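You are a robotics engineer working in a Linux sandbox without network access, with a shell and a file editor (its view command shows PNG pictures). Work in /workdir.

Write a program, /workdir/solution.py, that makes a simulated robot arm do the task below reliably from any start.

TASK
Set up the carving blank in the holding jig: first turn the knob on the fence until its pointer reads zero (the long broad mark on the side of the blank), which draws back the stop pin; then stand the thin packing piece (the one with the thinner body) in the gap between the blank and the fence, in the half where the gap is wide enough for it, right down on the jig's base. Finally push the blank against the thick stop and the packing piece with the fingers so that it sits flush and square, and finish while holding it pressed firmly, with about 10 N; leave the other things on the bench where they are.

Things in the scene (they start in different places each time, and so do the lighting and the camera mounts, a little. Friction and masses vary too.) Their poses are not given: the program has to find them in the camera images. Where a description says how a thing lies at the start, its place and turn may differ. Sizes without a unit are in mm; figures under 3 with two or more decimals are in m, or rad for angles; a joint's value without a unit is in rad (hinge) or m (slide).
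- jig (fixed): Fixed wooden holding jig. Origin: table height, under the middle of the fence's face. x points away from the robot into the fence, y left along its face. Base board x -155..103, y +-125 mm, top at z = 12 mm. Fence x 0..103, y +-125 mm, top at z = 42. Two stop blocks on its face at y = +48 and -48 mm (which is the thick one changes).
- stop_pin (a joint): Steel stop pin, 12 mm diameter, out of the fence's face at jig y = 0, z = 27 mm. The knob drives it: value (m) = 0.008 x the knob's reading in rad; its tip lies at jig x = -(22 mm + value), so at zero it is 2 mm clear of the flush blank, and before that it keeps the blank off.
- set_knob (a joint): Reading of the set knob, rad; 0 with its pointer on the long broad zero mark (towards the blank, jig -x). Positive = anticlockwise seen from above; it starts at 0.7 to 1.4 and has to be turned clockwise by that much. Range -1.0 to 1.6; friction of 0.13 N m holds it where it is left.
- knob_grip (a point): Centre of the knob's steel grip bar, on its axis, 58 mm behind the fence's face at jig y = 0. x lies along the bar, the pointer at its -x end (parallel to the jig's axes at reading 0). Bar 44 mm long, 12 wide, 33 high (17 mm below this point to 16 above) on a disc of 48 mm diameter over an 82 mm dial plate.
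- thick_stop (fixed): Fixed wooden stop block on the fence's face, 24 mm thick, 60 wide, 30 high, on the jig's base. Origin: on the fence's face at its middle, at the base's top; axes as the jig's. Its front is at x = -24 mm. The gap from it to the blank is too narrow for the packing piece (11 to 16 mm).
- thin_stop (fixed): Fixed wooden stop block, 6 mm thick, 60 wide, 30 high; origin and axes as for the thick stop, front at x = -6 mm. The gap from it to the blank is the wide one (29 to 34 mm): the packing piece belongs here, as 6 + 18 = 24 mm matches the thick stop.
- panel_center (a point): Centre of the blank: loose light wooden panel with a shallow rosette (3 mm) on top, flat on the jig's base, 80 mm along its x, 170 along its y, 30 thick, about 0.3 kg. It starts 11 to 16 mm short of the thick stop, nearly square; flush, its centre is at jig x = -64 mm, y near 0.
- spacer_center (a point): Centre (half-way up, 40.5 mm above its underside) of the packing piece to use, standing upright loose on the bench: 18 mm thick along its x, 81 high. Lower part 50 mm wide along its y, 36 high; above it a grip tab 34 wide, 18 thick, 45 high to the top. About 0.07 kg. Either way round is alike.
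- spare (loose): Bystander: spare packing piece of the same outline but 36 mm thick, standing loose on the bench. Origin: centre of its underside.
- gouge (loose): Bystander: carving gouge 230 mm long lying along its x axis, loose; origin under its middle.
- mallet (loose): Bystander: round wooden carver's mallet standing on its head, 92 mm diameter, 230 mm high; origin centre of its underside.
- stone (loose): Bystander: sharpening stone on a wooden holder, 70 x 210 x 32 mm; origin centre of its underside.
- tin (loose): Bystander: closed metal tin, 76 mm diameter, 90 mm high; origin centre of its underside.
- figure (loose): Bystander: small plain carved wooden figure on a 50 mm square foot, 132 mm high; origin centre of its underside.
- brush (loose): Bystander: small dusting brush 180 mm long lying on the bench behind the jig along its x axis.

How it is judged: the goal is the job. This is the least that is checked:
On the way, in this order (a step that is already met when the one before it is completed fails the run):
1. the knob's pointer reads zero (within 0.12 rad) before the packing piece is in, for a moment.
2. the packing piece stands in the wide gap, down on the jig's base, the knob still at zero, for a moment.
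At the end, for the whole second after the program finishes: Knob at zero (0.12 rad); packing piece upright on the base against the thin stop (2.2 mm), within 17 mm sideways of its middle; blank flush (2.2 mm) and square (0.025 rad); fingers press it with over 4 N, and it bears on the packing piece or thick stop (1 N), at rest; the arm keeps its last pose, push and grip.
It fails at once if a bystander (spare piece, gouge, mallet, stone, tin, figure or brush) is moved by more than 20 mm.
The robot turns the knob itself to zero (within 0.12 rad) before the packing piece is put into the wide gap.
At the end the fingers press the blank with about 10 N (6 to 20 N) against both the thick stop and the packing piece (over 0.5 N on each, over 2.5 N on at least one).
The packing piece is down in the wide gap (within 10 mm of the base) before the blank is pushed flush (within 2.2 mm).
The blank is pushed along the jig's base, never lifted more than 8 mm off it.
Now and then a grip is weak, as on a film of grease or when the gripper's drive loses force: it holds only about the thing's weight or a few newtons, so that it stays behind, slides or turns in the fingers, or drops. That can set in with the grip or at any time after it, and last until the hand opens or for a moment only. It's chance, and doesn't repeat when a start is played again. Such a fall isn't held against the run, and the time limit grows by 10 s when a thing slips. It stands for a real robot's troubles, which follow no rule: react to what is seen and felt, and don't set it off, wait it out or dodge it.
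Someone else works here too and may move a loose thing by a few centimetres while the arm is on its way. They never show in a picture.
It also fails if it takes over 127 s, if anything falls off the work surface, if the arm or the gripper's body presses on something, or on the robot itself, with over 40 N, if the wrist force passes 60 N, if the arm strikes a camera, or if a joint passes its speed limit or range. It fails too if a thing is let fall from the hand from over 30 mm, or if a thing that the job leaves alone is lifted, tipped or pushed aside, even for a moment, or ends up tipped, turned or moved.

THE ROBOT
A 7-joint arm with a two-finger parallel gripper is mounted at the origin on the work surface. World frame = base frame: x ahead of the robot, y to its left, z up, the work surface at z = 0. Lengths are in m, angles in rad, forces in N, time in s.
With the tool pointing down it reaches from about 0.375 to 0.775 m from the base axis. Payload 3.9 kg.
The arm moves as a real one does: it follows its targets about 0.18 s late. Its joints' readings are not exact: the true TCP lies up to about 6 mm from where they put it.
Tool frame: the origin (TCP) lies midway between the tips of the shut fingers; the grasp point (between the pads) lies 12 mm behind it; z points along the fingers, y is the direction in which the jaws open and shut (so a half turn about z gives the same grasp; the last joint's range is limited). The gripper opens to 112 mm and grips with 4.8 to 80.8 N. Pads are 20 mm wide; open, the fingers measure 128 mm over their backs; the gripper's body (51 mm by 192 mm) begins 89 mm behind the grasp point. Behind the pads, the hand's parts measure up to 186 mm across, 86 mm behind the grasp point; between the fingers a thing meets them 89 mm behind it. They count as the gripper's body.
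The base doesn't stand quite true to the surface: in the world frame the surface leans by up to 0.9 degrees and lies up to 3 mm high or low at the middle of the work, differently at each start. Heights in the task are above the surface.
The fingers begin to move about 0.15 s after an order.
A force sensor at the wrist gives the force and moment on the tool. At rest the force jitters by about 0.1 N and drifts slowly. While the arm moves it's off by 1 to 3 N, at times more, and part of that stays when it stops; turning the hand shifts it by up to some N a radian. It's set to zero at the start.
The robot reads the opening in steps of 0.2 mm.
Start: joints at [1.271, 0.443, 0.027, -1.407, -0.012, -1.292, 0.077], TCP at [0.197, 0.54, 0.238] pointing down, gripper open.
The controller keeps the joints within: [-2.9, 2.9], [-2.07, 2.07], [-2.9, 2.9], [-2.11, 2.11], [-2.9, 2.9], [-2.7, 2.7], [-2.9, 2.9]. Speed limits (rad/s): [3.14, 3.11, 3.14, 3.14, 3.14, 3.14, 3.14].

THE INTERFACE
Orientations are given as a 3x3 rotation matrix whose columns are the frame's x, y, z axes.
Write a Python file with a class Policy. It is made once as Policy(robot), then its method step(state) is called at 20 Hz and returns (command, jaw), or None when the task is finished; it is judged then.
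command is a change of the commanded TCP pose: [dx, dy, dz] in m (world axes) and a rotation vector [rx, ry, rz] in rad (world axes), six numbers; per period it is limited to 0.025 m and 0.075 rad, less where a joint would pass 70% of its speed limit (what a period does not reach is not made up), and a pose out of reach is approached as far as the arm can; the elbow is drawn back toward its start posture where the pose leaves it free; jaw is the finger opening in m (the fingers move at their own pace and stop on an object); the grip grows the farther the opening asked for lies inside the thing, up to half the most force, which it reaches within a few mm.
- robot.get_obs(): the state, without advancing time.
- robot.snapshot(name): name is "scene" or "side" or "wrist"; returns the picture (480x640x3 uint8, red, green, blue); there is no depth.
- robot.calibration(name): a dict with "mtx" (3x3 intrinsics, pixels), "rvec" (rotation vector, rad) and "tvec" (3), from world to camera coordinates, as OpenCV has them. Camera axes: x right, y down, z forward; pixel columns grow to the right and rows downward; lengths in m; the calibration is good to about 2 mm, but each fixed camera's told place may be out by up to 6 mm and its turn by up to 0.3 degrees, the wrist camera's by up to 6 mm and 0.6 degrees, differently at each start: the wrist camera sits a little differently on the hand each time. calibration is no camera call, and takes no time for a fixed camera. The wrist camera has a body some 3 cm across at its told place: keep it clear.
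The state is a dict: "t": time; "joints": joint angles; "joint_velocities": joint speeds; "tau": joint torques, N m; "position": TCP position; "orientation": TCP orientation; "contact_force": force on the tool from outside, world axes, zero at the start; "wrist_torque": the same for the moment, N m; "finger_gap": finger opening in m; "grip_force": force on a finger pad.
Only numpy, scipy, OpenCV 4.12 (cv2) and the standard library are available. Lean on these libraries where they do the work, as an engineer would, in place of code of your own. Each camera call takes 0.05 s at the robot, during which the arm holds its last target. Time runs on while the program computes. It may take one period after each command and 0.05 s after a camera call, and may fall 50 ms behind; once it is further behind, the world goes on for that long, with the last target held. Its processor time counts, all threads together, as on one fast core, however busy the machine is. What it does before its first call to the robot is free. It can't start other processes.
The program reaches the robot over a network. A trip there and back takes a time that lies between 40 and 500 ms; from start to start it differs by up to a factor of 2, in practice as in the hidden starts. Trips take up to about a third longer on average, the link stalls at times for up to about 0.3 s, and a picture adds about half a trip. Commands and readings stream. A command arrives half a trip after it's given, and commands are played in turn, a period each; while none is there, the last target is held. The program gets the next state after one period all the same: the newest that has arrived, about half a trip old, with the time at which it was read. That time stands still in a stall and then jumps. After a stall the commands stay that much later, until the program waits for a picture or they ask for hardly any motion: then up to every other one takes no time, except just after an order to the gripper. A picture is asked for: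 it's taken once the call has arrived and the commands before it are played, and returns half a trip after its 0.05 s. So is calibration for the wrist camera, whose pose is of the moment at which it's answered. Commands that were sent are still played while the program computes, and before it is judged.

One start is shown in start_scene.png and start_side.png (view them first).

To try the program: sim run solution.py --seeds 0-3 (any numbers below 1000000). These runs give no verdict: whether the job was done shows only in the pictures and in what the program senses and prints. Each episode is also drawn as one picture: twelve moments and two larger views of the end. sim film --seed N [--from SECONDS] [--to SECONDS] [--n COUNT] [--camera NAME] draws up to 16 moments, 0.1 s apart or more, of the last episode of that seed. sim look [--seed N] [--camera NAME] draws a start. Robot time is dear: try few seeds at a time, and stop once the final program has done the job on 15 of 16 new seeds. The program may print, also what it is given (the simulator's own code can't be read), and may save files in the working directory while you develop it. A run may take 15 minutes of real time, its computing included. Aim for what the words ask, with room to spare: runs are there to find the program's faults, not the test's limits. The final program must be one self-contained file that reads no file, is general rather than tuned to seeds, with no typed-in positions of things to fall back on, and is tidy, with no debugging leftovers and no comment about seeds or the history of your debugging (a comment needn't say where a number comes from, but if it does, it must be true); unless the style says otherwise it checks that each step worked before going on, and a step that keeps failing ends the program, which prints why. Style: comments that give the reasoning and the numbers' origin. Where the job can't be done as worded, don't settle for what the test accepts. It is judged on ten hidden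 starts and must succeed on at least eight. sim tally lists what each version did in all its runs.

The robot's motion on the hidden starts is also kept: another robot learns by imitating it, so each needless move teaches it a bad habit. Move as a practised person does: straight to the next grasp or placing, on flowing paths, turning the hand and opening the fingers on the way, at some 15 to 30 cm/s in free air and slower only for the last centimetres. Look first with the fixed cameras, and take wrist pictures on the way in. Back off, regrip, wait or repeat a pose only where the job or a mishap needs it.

```bash
cd /workdir; ls -la; sim --help; nproc; python3 -c "import cv2,scipy,numpy;print(cv2.__version__,scipy.__version__,numpy.__version__)"
```

View /workdir/start_scene.png

View /workdir/start_side.png

```text
total 916
drwxr-xr-x  3 agent agent   4096 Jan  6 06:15 .
drwxr-xr-x 23 root  root    4096 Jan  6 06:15 ..
drwxr-xr-x  2 agent agent   4096 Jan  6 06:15 pics
-rw-r--r--  1 agent agent 424747 Jan  1  1970 start_scene.png
-rw-r--r--  1 agent agent 497165 Jan  1  1970 start_side.png
usage: sim [-h] {run,look,film,tally} ...

positional arguments:
  {run,look,film,tally}

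options:
  -h, --help            show this help message and exit
4
4.12.0 1.16.1 2.3.5
```

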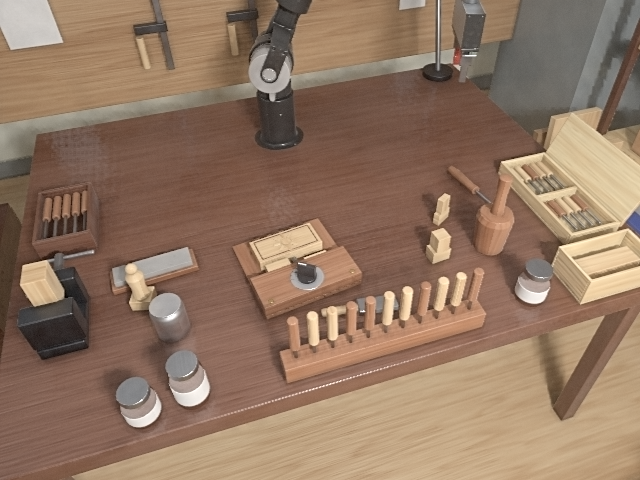

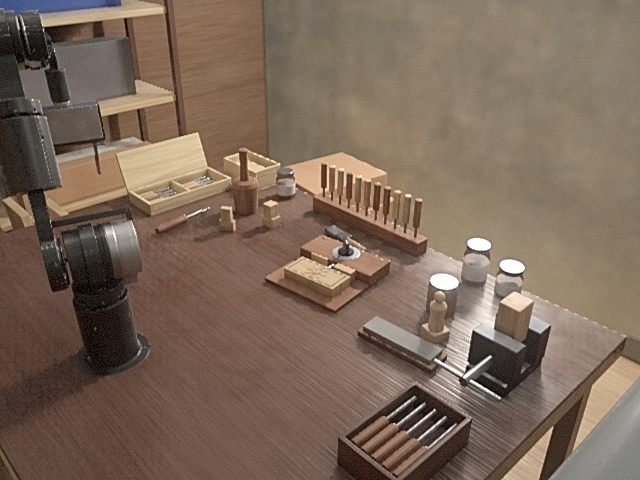

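```bash
cd /workdir; sim run --help; sim look --help; sim film --help; sim tally --help; ls pics; for s in 1 2 3; do sim look --seed $s; done; sim look --seed 1 --camera wrist; ls pics
```

```text
usage: sim run [-h] [--seeds SEEDS] [--film] program

positional arguments:
  program

options:
  -h, --help     show this help message and exit
  --seeds SEEDS
  --film
usage: sim look [-h] [--seed SEED] [--camera CAMERA]

options:
  -h, --help       show this help message and exit
  --seed SEED
  --camera CAMERA
usage: sim film [-h] [--seed SEED] [--from START] [--to STOP] [--n N]
                [--camera CAMERA]

options:
  -h, --help       show this help message and exit
  --seed SEED
  --from START
  --to STOP
  --n N
  --camera CAMERA
usage: sim tally [-h] [program]

positional arguments:
  program

options:
  -h, --help  show this help message and exit
picture: /workdir/pics/look_1.png
picture: /workdir/pics/look_2.png
picture: /workdir/pics/look_3.png
picture: /workdir/pics/look_4.png
look_1.png
look_2.png
look_3.png
look_4.png
```

View /workdir/pics/look_1.png

View /workdir/pics/look_2.png

View /workdir/pics/look_3.png

View /workdir/pics/look_4.png

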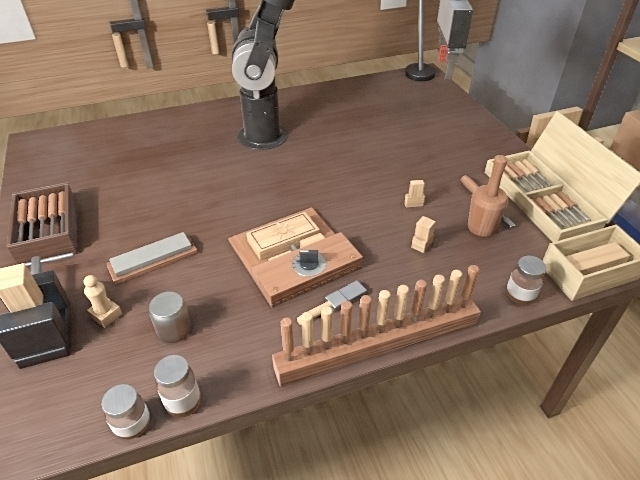

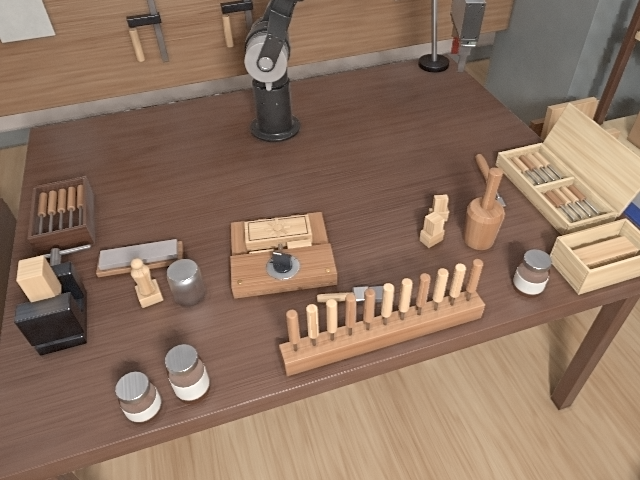

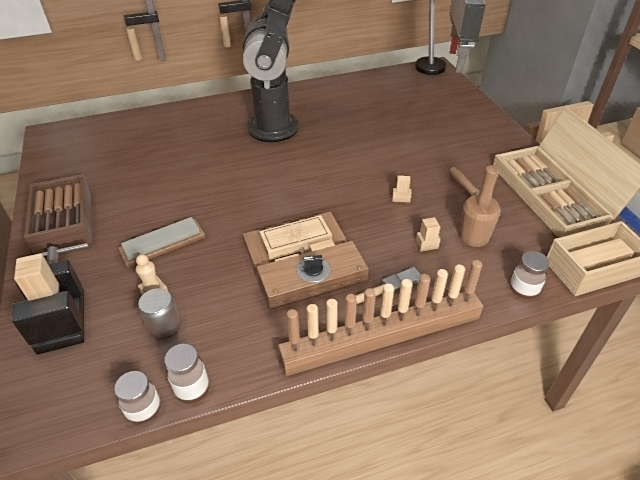

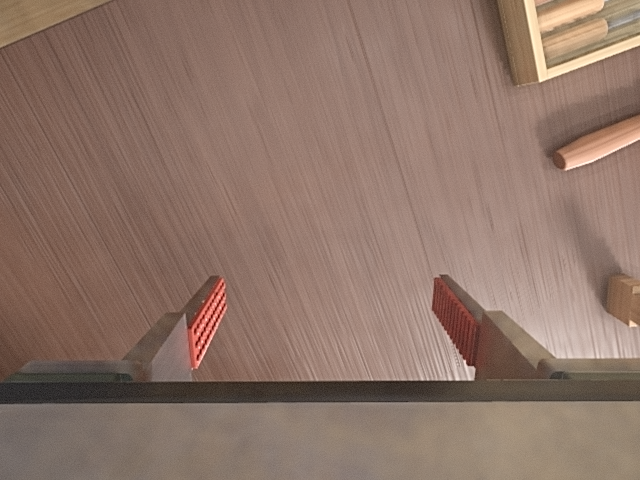

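```bash
cd /workdir; mkdir -p data; cat > probe0.py <<'E'
import numpy as np, pickle, time, os
class Policy:
    def __init__(s, robot):
        s.r=robot; s.n=0
    def step(s, st):
        r=s.r
        d={'st':st}
        for c in ('scene','side','wrist'):
            t=r.get_obs()['t']
            d[c]=r.snapshot(c); t1=r.get_obs()['t']; d[c+'_cal']=r.calibration(c)
            print(c,t,t1,r.get_obs()['t'],d[c+'_cal'])
        print(st)
        k=len([f for f in os.listdir('data') if f.startswith('p0_')])
        pickle.dump(d,open(f'data/p0_{k}_{os.getpid()}.pkl','wb'))
        return None
E
sim run probe0.py --seeds 0-1; ls data pics
```

```text
seed 0: ran (3.28 s)
  peaks (forces smoothed over 0.04 s; joint_speed as a share of its limit): {'wrist_N': 0.02, 'joint_speed': 0.0}
  printed:
    scene 0.0 0.3667 0.3667 {'mtx': array([[520.68088975,   0.        , 327.72064184],
           [  0.        , 520.68088975, 238.56137327],
           [  0.        ,   0.        ,   1.        ]]), 'rvec': array([ 1.96992305,  1.42570126, -0.57970276]), 'tvec': array([-0.19485848, -0.35762475,  1.75598976])}
    side 0.3667 0.9333 0.9333 {'mtx': array([[591.71436969,   0.        , 308.56263106],
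           [  0.        , 591.71436969, 241.92586118],
           [  0.        ,   0.        ,   1.        ]]), 'rvec': array([ 1.9500406 , -0.73740281,  0.44866476]), 'tvec': array([-0.47480174,  0.24722106,  1.37925121])}
    wrist 0.9333 1.4417 1.7917 {'mtx': array([[379.04734602,   0.        , 316.25389964],
           [  0.        , 379.04734602, 232.90573929],
           [  0.        ,   0.        ,   1.        ]]), 'rvec': array([-2.82607268,  0.4969891 ,  0.0699019 ]), 'tvec': array([0.01191707, 0.51806698, 0.59178066])}
    {'t': 0.0, 'joints': array([ 1.27088501,  0.44352083,  0.02752015, -1.40801756, -0.01209941,
           -1.291631  ,  0.07703102]), 'joint_velocities': array([-0.00250711, -0.00124926, -0.00198207, -0.00060979,  0.00131295,
            0.00355449,  0.00050331]), 'tau': array([-8.73814033e-02, -4.14147151e+01, -1.56340518e+00,  1.29054904e+01,
           -7.29380109e-01, -5.11712693e-02,  3.26810935e-02]), 'position': array([0.19632409, 0.54005223, 0.23783433]), 'orientation': array([[ 3.41706935e-01,  9.39806397e-01, -5.53725522e-04],
           [ 9.39805488e-01, -3.41707376e-01, -1.30929295e-03],
           [-1.41969398e-03, -7.29998046e-05, -9.99998990e-01]]), 'contact_force': array([0., 0., 0.]), 'wrist_torque': array([-0.00235018, -0.00152018, -0.00353504]), 'grip_force': 0.0, 'finger_gap': 0.112096}
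seed 1: ran (3.02 s, 0.06 s of it while the program computed)
  peaks (forces smoothed over 0.04 s; joint_speed as a share of its limit): {'wrist_N': 0.02, 'joint_speed': 0.0}
  printed:
    scene 0.0 0.3667 0.3667 {'mtx': array([[520.68088975,   0.        , 327.72064184],
           [  0.        , 520.68088975, 238.56137327],
           [  0.        ,   0.        ,   1.        ]]), 'rvec': array([ 1.96662526,  1.37767621, -0.59626714]), 'tvec': array([-0.21867193, -0.3453944 ,  1.74293769])}
    side 0.3667 0.8 0.8 {'mtx': array([[591.71436969,   0.        , 308.56263106],
           [  0.        , 591.71436969, 241.92586118],
           [  0.        ,   0.        ,   1.        ]]), 'rvec': array([ 1.95474536, -0.78251616,  0.41743978]), 'tvec': array([-0.45639634,  0.27305781,  1.38115491])}
    wrist 0.8 1.2833 1.5667 {'mtx': array([[379.04734602,   0.        , 316.25389964],
           [  0.        , 379.04734602, 232.90573929],
           [  0.        ,   0.        ,   1.        ]]), 'rvec': array([-2.82607612,  0.49696515,  0.06990677]), 'tvec': array([0.01192068, 0.51806091, 0.59179153])}
    {'t': 0.0, 'joints': array([ 1.27091822,  0.44353095,  0.02749739, -1.40803825, -0.01208999,
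           -1.29158579,  0.07699162]), 'joint_velocities': array([-0.00211588, -0.0001689 ,  0.00263027,  0.0015853 ,  0.0015289 ,
            0.00232531,  0.00086506]), 'tau': array([-4.48674323e-01, -4.08382331e+01, -1.63803288e+00,  1.30241219e+01,
           -7.26016997e-01, -2.46350570e-03,  3.20623165e-02]), 'position': array([0.19631555, 0.54005967, 0.23782141]), 'orientation': array([[ 3.41660259e-01,  9.39823369e-01, -5.49578761e-04],
           [ 9.39822479e-01, -3.41660693e-01, -1.29578211e-03],
           [-1.40557577e-03, -7.37892213e-05, -9.99999009e-01]]), 'contact_force': array([0., 0., 0.]), 'wrist_torque': array([ 0.00348841, -0.00798133,  0.00236136]), 'grip_force': 0.0, 'finger_gap': 0.112096}
2 run
data:
p0_0_1102.pkl
p0_1_1103.pkl

pics:
look_1.png
look_2.png
look_3.png
look_4.png
```

```bash
cd /workdir; cat > a.py <<'E'
import pickle,glob,numpy as np,cv2
np.set_printoptions(precision=4,suppress=True)
for f in sorted(glob.glob('data/p0_*')):
    d=pickle.load(open(f,'rb'))
    for c in ('scene','side','wrist'):
        k=d[c+'_cal'];R=cv2.Rodrigues(k['rvec'])[0];C=-R.T@k['tvec'];print(c,C)
    st=d['st'];print('cam in tool',st['orientation'].T@(C-st['position']));print(st['orientation'].T@R.T)
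    def bp(c,u,v,z):
        k=d[c+'_cal'];R=cv2.Rodrigues(k['rvec'])[0];C=-R.T@k['tvec'];r=R.T@np.linalg.solve(k['mtx'],[u,v,1]);return C+r*(z-C[2])/r[2]
    if '_0_' in f:
        for n,u,v,z in[('knob',307,270,.08),('p1',441,222,0),('p2',438,258,0),('mallet',491,245,0),('rackL',293,320,.13),('rackR',478,270,.13),('tin',170,305,.09),('box',505,165,.05),('lamp',437,72,0)]: print(n,bp('scene',u,v,z))
        a=cv2.resize(d['scene'][170:330,220:520],None,fx=4,fy=4,interpolation=cv2.INTER_CUBIC)
        b=cv2.resize(d['side'][160:320,140:440],None,fx=4,fy=4,interpolation=cv2.INTER_CUBIC)
        cv2.imwrite('v.png',np.vstack([a,b])[...,::-1])
E
python3 a.py
```

View /workdir/v.png

```text
scene [ 1.4933 -0.3146  0.936 ]
side [-0.3686 -1.1196  0.8951]
wrist [0.2141 0.6239 0.4285]
cam in tool [ 0.0846 -0.0119 -0.1908]
[[ 0.0004 -0.9626 -0.2708]
 [ 1.      0.0006 -0.0005]
 [ 0.0006 -0.2708  0.9626]]
knob [ 0.7131 -0.0775  0.08  ]
p1 [0.5932 0.3459 0.    ]
p2 [ 0.7135  0.2704 -0.    ]
mallet [0.7181 0.4237 0.    ]
rackL [ 0.8765 -0.1592  0.13  ]
rackR [0.8829 0.2518 0.13  ]
tin [ 0.7205 -0.3819  0.09  ]
box [0.4796 0.6138 0.05  ]
lamp [-0.2232  0.7819  0.    ]
scene [ 1.4791 -0.3022  0.9851]
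side [-0.379  -1.1419  0.861 ]
wrist [0.2141 0.6239 0.4285]
cam in tool [ 0.0847 -0.0119 -0.1908]
[[ 0.0005 -0.9626 -0.2708]
 [ 1.      0.0006 -0.0005]
 [ 0.0006 -0.2708  0.9626]]
```

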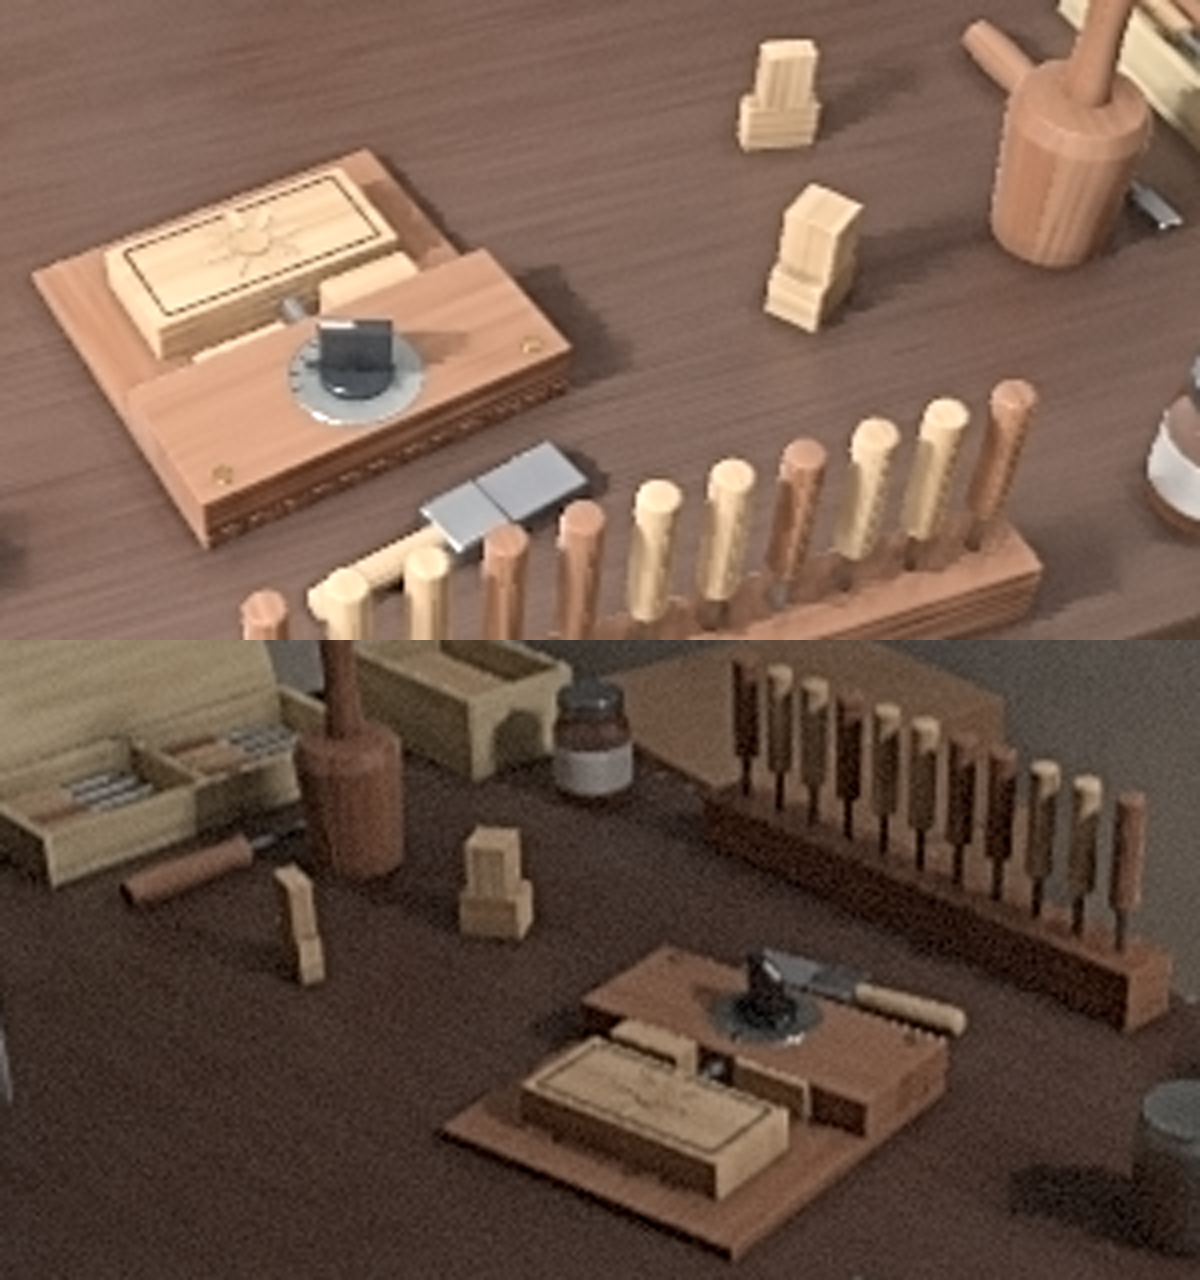

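```bash
cd /workdir; rm data/*; cat > probe0.py <<'E'
import numpy as np, pickle, os
class Policy:
    def __init__(s, robot): s.r=robot
    def step(s, st):
        r=s.r; d={'st':st}
        for c in ('scene','side','wrist'):
            d[c]=r.snapshot(c); d[c+'_cal']=r.calibration(c)
        pickle.dump(d,open(f'data/tmp_{os.getpid()}.pkl','wb')); print('PID',os.getpid())
        return None
E
cat > ren.py <<'E'
import sys,re,os
seed=None
for l in sys.stdin:
    print(l,end='')
    m=re.match(r'seed (\d+)',l)
    if m: seed=m.group(1)
    m=re.search(r'PID (\d+)',l)
    if m and os.path.exists(f'data/tmp_{m.group(1)}.pkl'): os.rename(f'data/tmp_{m.group(1)}.pkl',f'data/{sys.argv[1]}_{seed}.pkl')
E
sim run probe0.py --seeds 0-15 | python3 ren.py p0 | grep seed; cat > a.py <<'E'
import pickle,glob,numpy as np,cv2
D=[pickle.load(open(f'data/p0_{i}.pkl','rb')) for i in range(16)]
def grid(L,n): return np.vstack([np.hstack(L[i:i+n]) for i in range(0,len(L),n)])[...,::-1]
cv2.imwrite('v.png',grid([cv2.resize(d['scene'][130:350,190:550],None,fx=1.3,fy=1.3) for d in D],4))
cv2.imwrite('v2.png',grid([cv2.resize(d['side'][120:340,110:470],None,fx=1.3,fy=1.3) for d in D],4))
cv2.imwrite('v3.png',grid([cv2.resize(np.hstack([d['wrist'][250:400,150:260],d['wrist'][250:400,410:520]]),None,fx=3,fy=3,interpolation=cv2.INTER_CUBIC) for d in D[:6]],2))
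E
python3 a.py
```

View /workdir/v.png

View /workdir/v2.png

View /workdir/v3.png

```text
seed 0: ran (3.41 s, 0.12 s of it while the program computed)
seed 1: ran (3.02 s)
seed 2: ran (2.95 s)
seed 3: ran (3.02 s)
seed 4: ran (3.01 s)
seed 5: ran (3.63 s, 0.06 s of it while the program computed)
seed 6: ran (4.27 s)
seed 7: ran (3.83 s)
seed 8: ran (4.2 s)
seed 9: ran (3.95 s)
seed 10: ran (3.65 s)
seed 11: ran (3.37 s)
seed 12: ran (3.33 s)
seed 13: ran (3.55 s)
seed 14: ran (3.6 s)
seed 15: ran (2.91 s)
```

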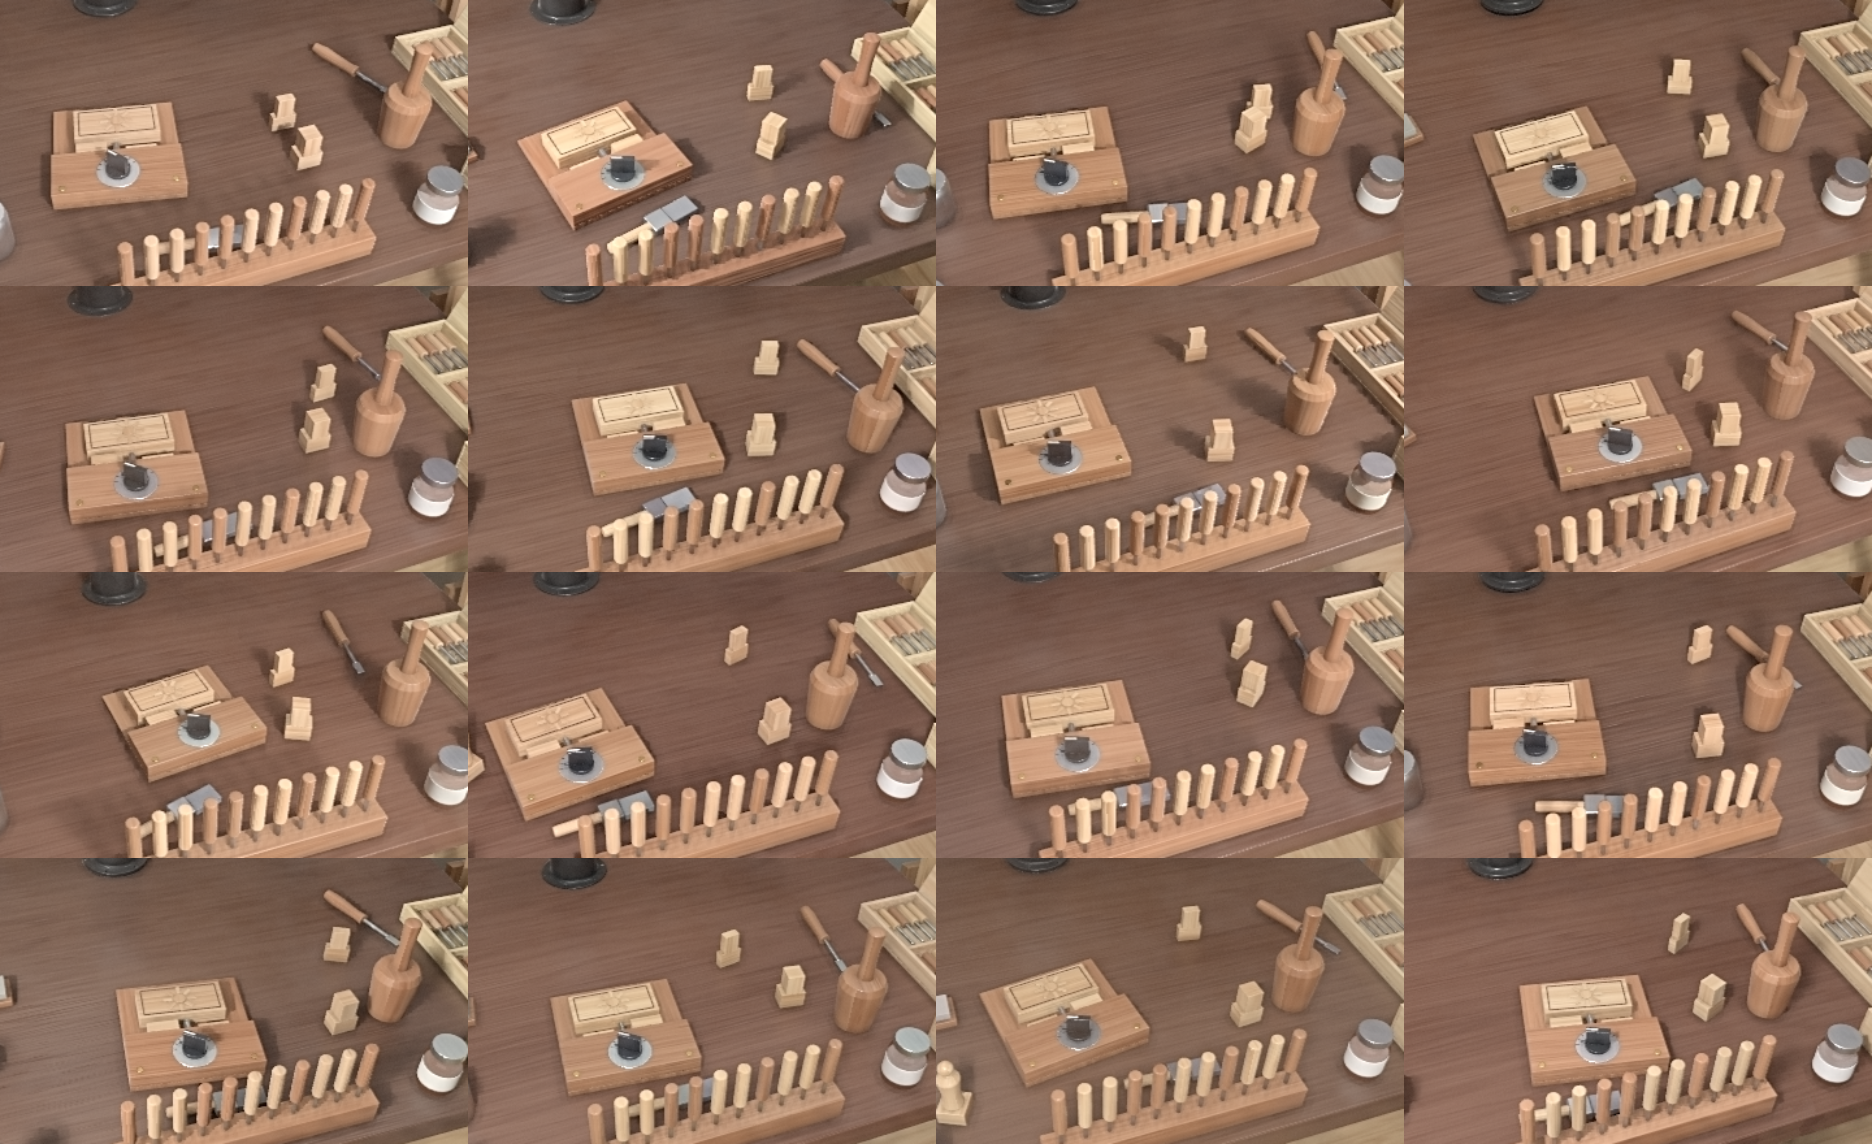

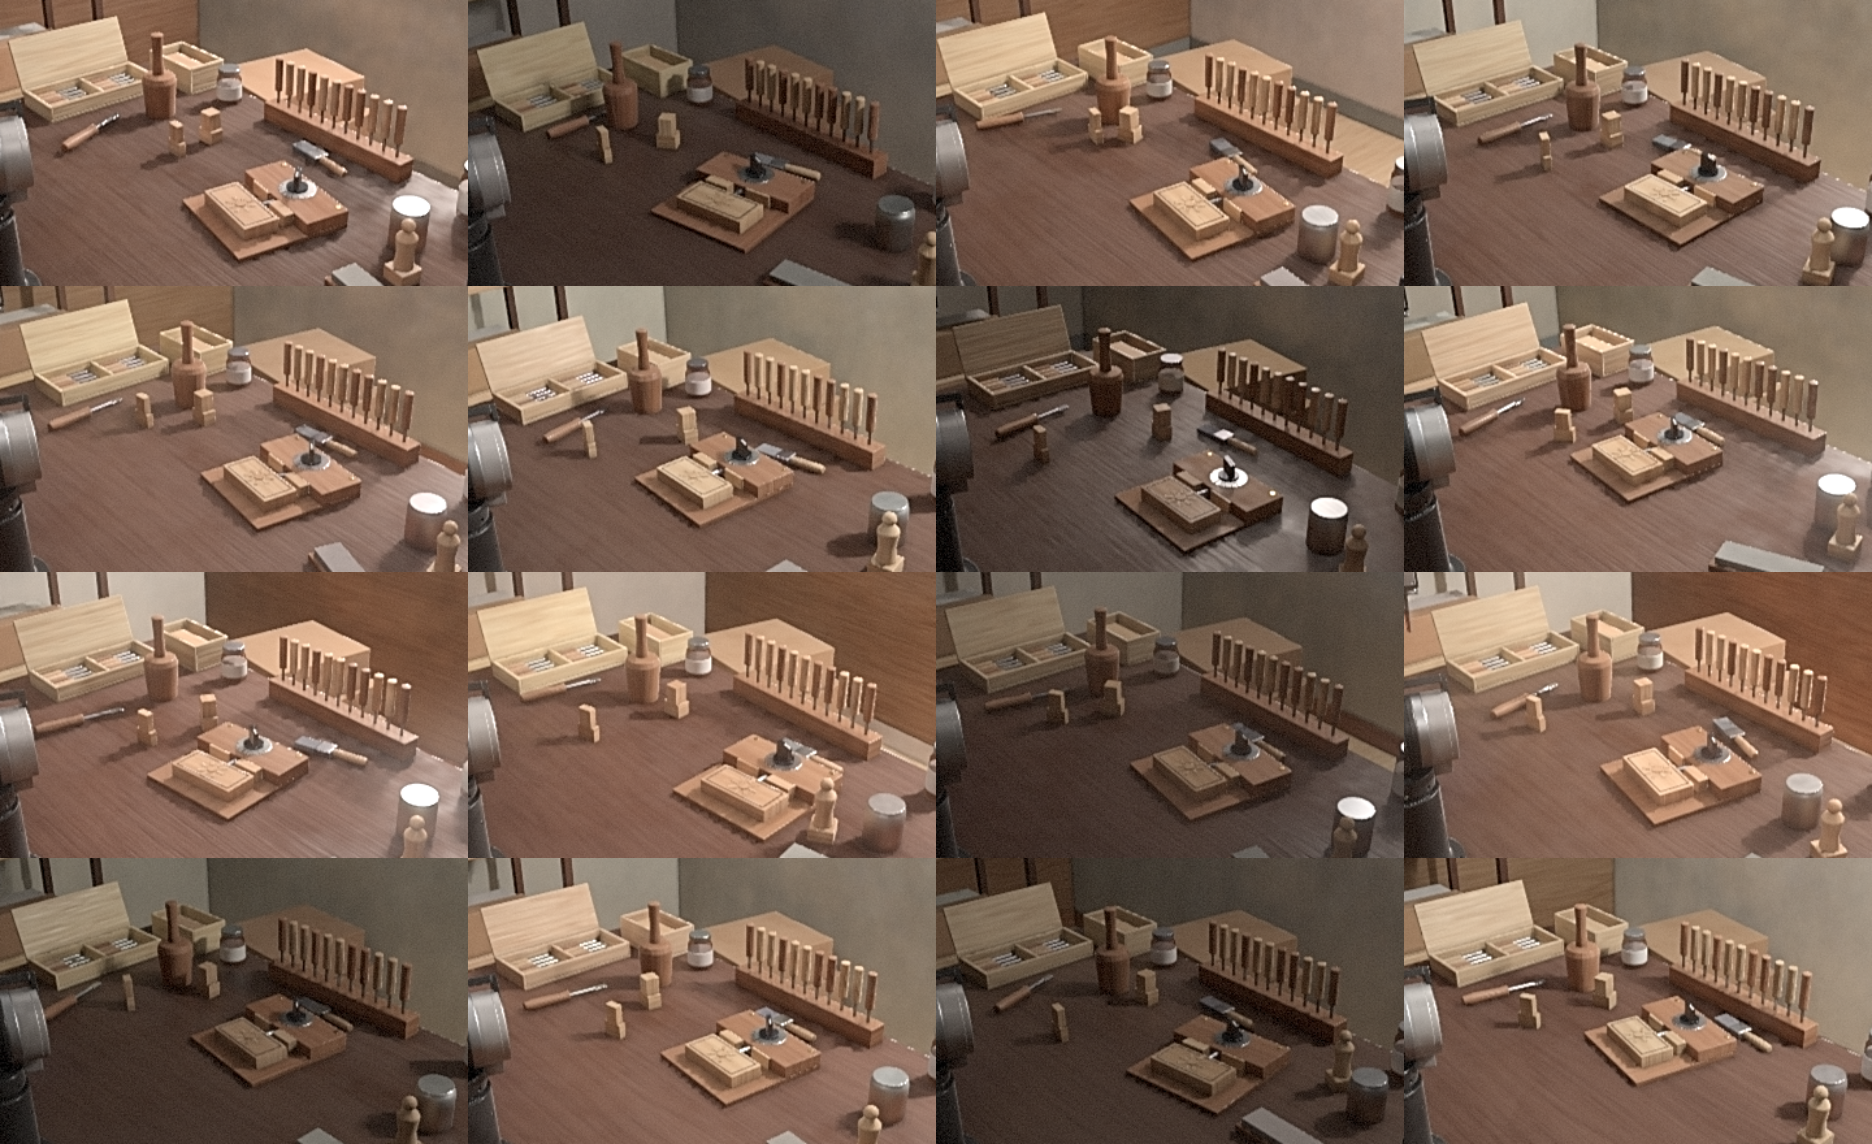

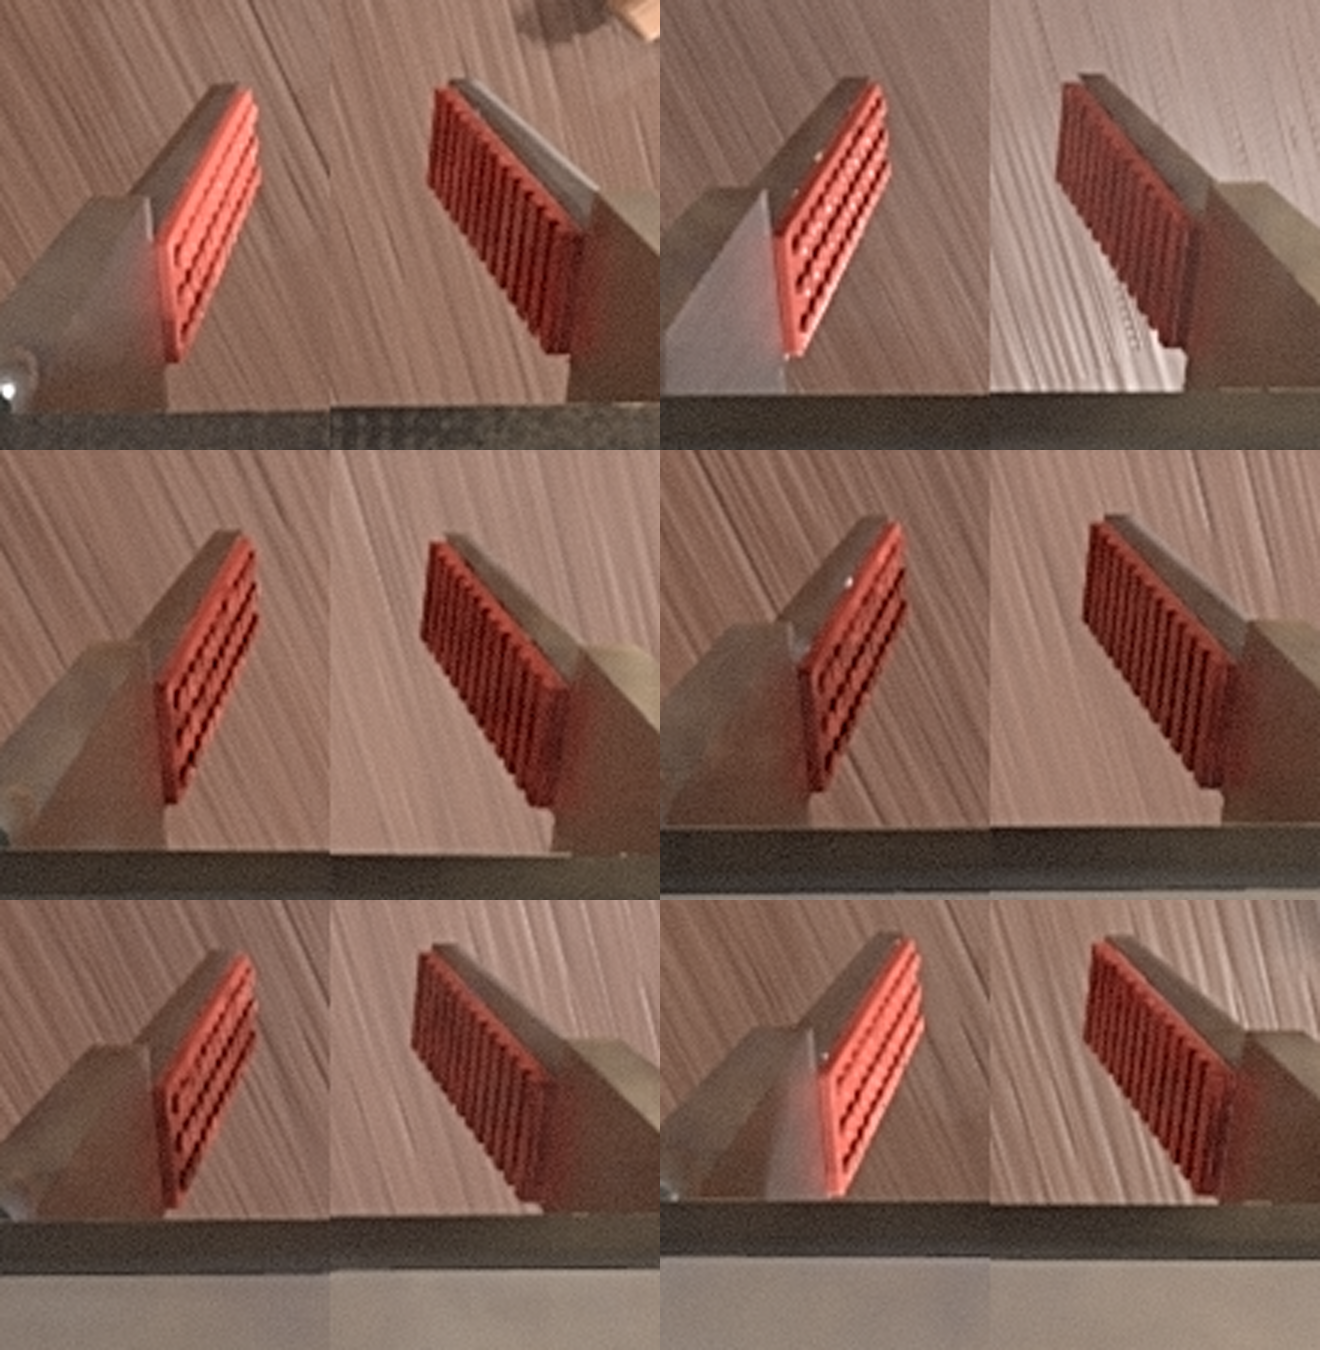

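```bash
cd /workdir; cat > a.py <<'E'
import pickle,glob,numpy as np,cv2
np.set_printoptions(precision=4,suppress=True)
d=pickle.load(open('data/p0_0.pkl','rb'))
def bp(c,u,v,z):
    k=d[c+'_cal'];R=cv2.Rodrigues(k['rvec'])[0];C=-R.T@k['tvec'];r=R.T@np.linalg.solve(k['mtx'],[u,v,1]);return C+r*(z-C[2])/r[2]
for n,u,v,z in[('dial',118,172,.043),('fl',51,193,.042),('fr',187,183,.042),('p1',285,97,0.081),('p2',310,131,0.081),('mallet',424,48,0.23)]: print(n,bp('scene',u/1.3+190,v/1.3+130,z))
E
python3 a.py
```

```text
dial [ 0.6253 -0.1258  0.043 ]
fl [ 0.6373 -0.2556  0.042 ]
fr [ 0.6907 -0.0105  0.042 ]
p1 [0.5632 0.2435 0.081 ]
p2 [0.6692 0.2474 0.081 ]
mallet [0.6665 0.4581 0.23  ]
```

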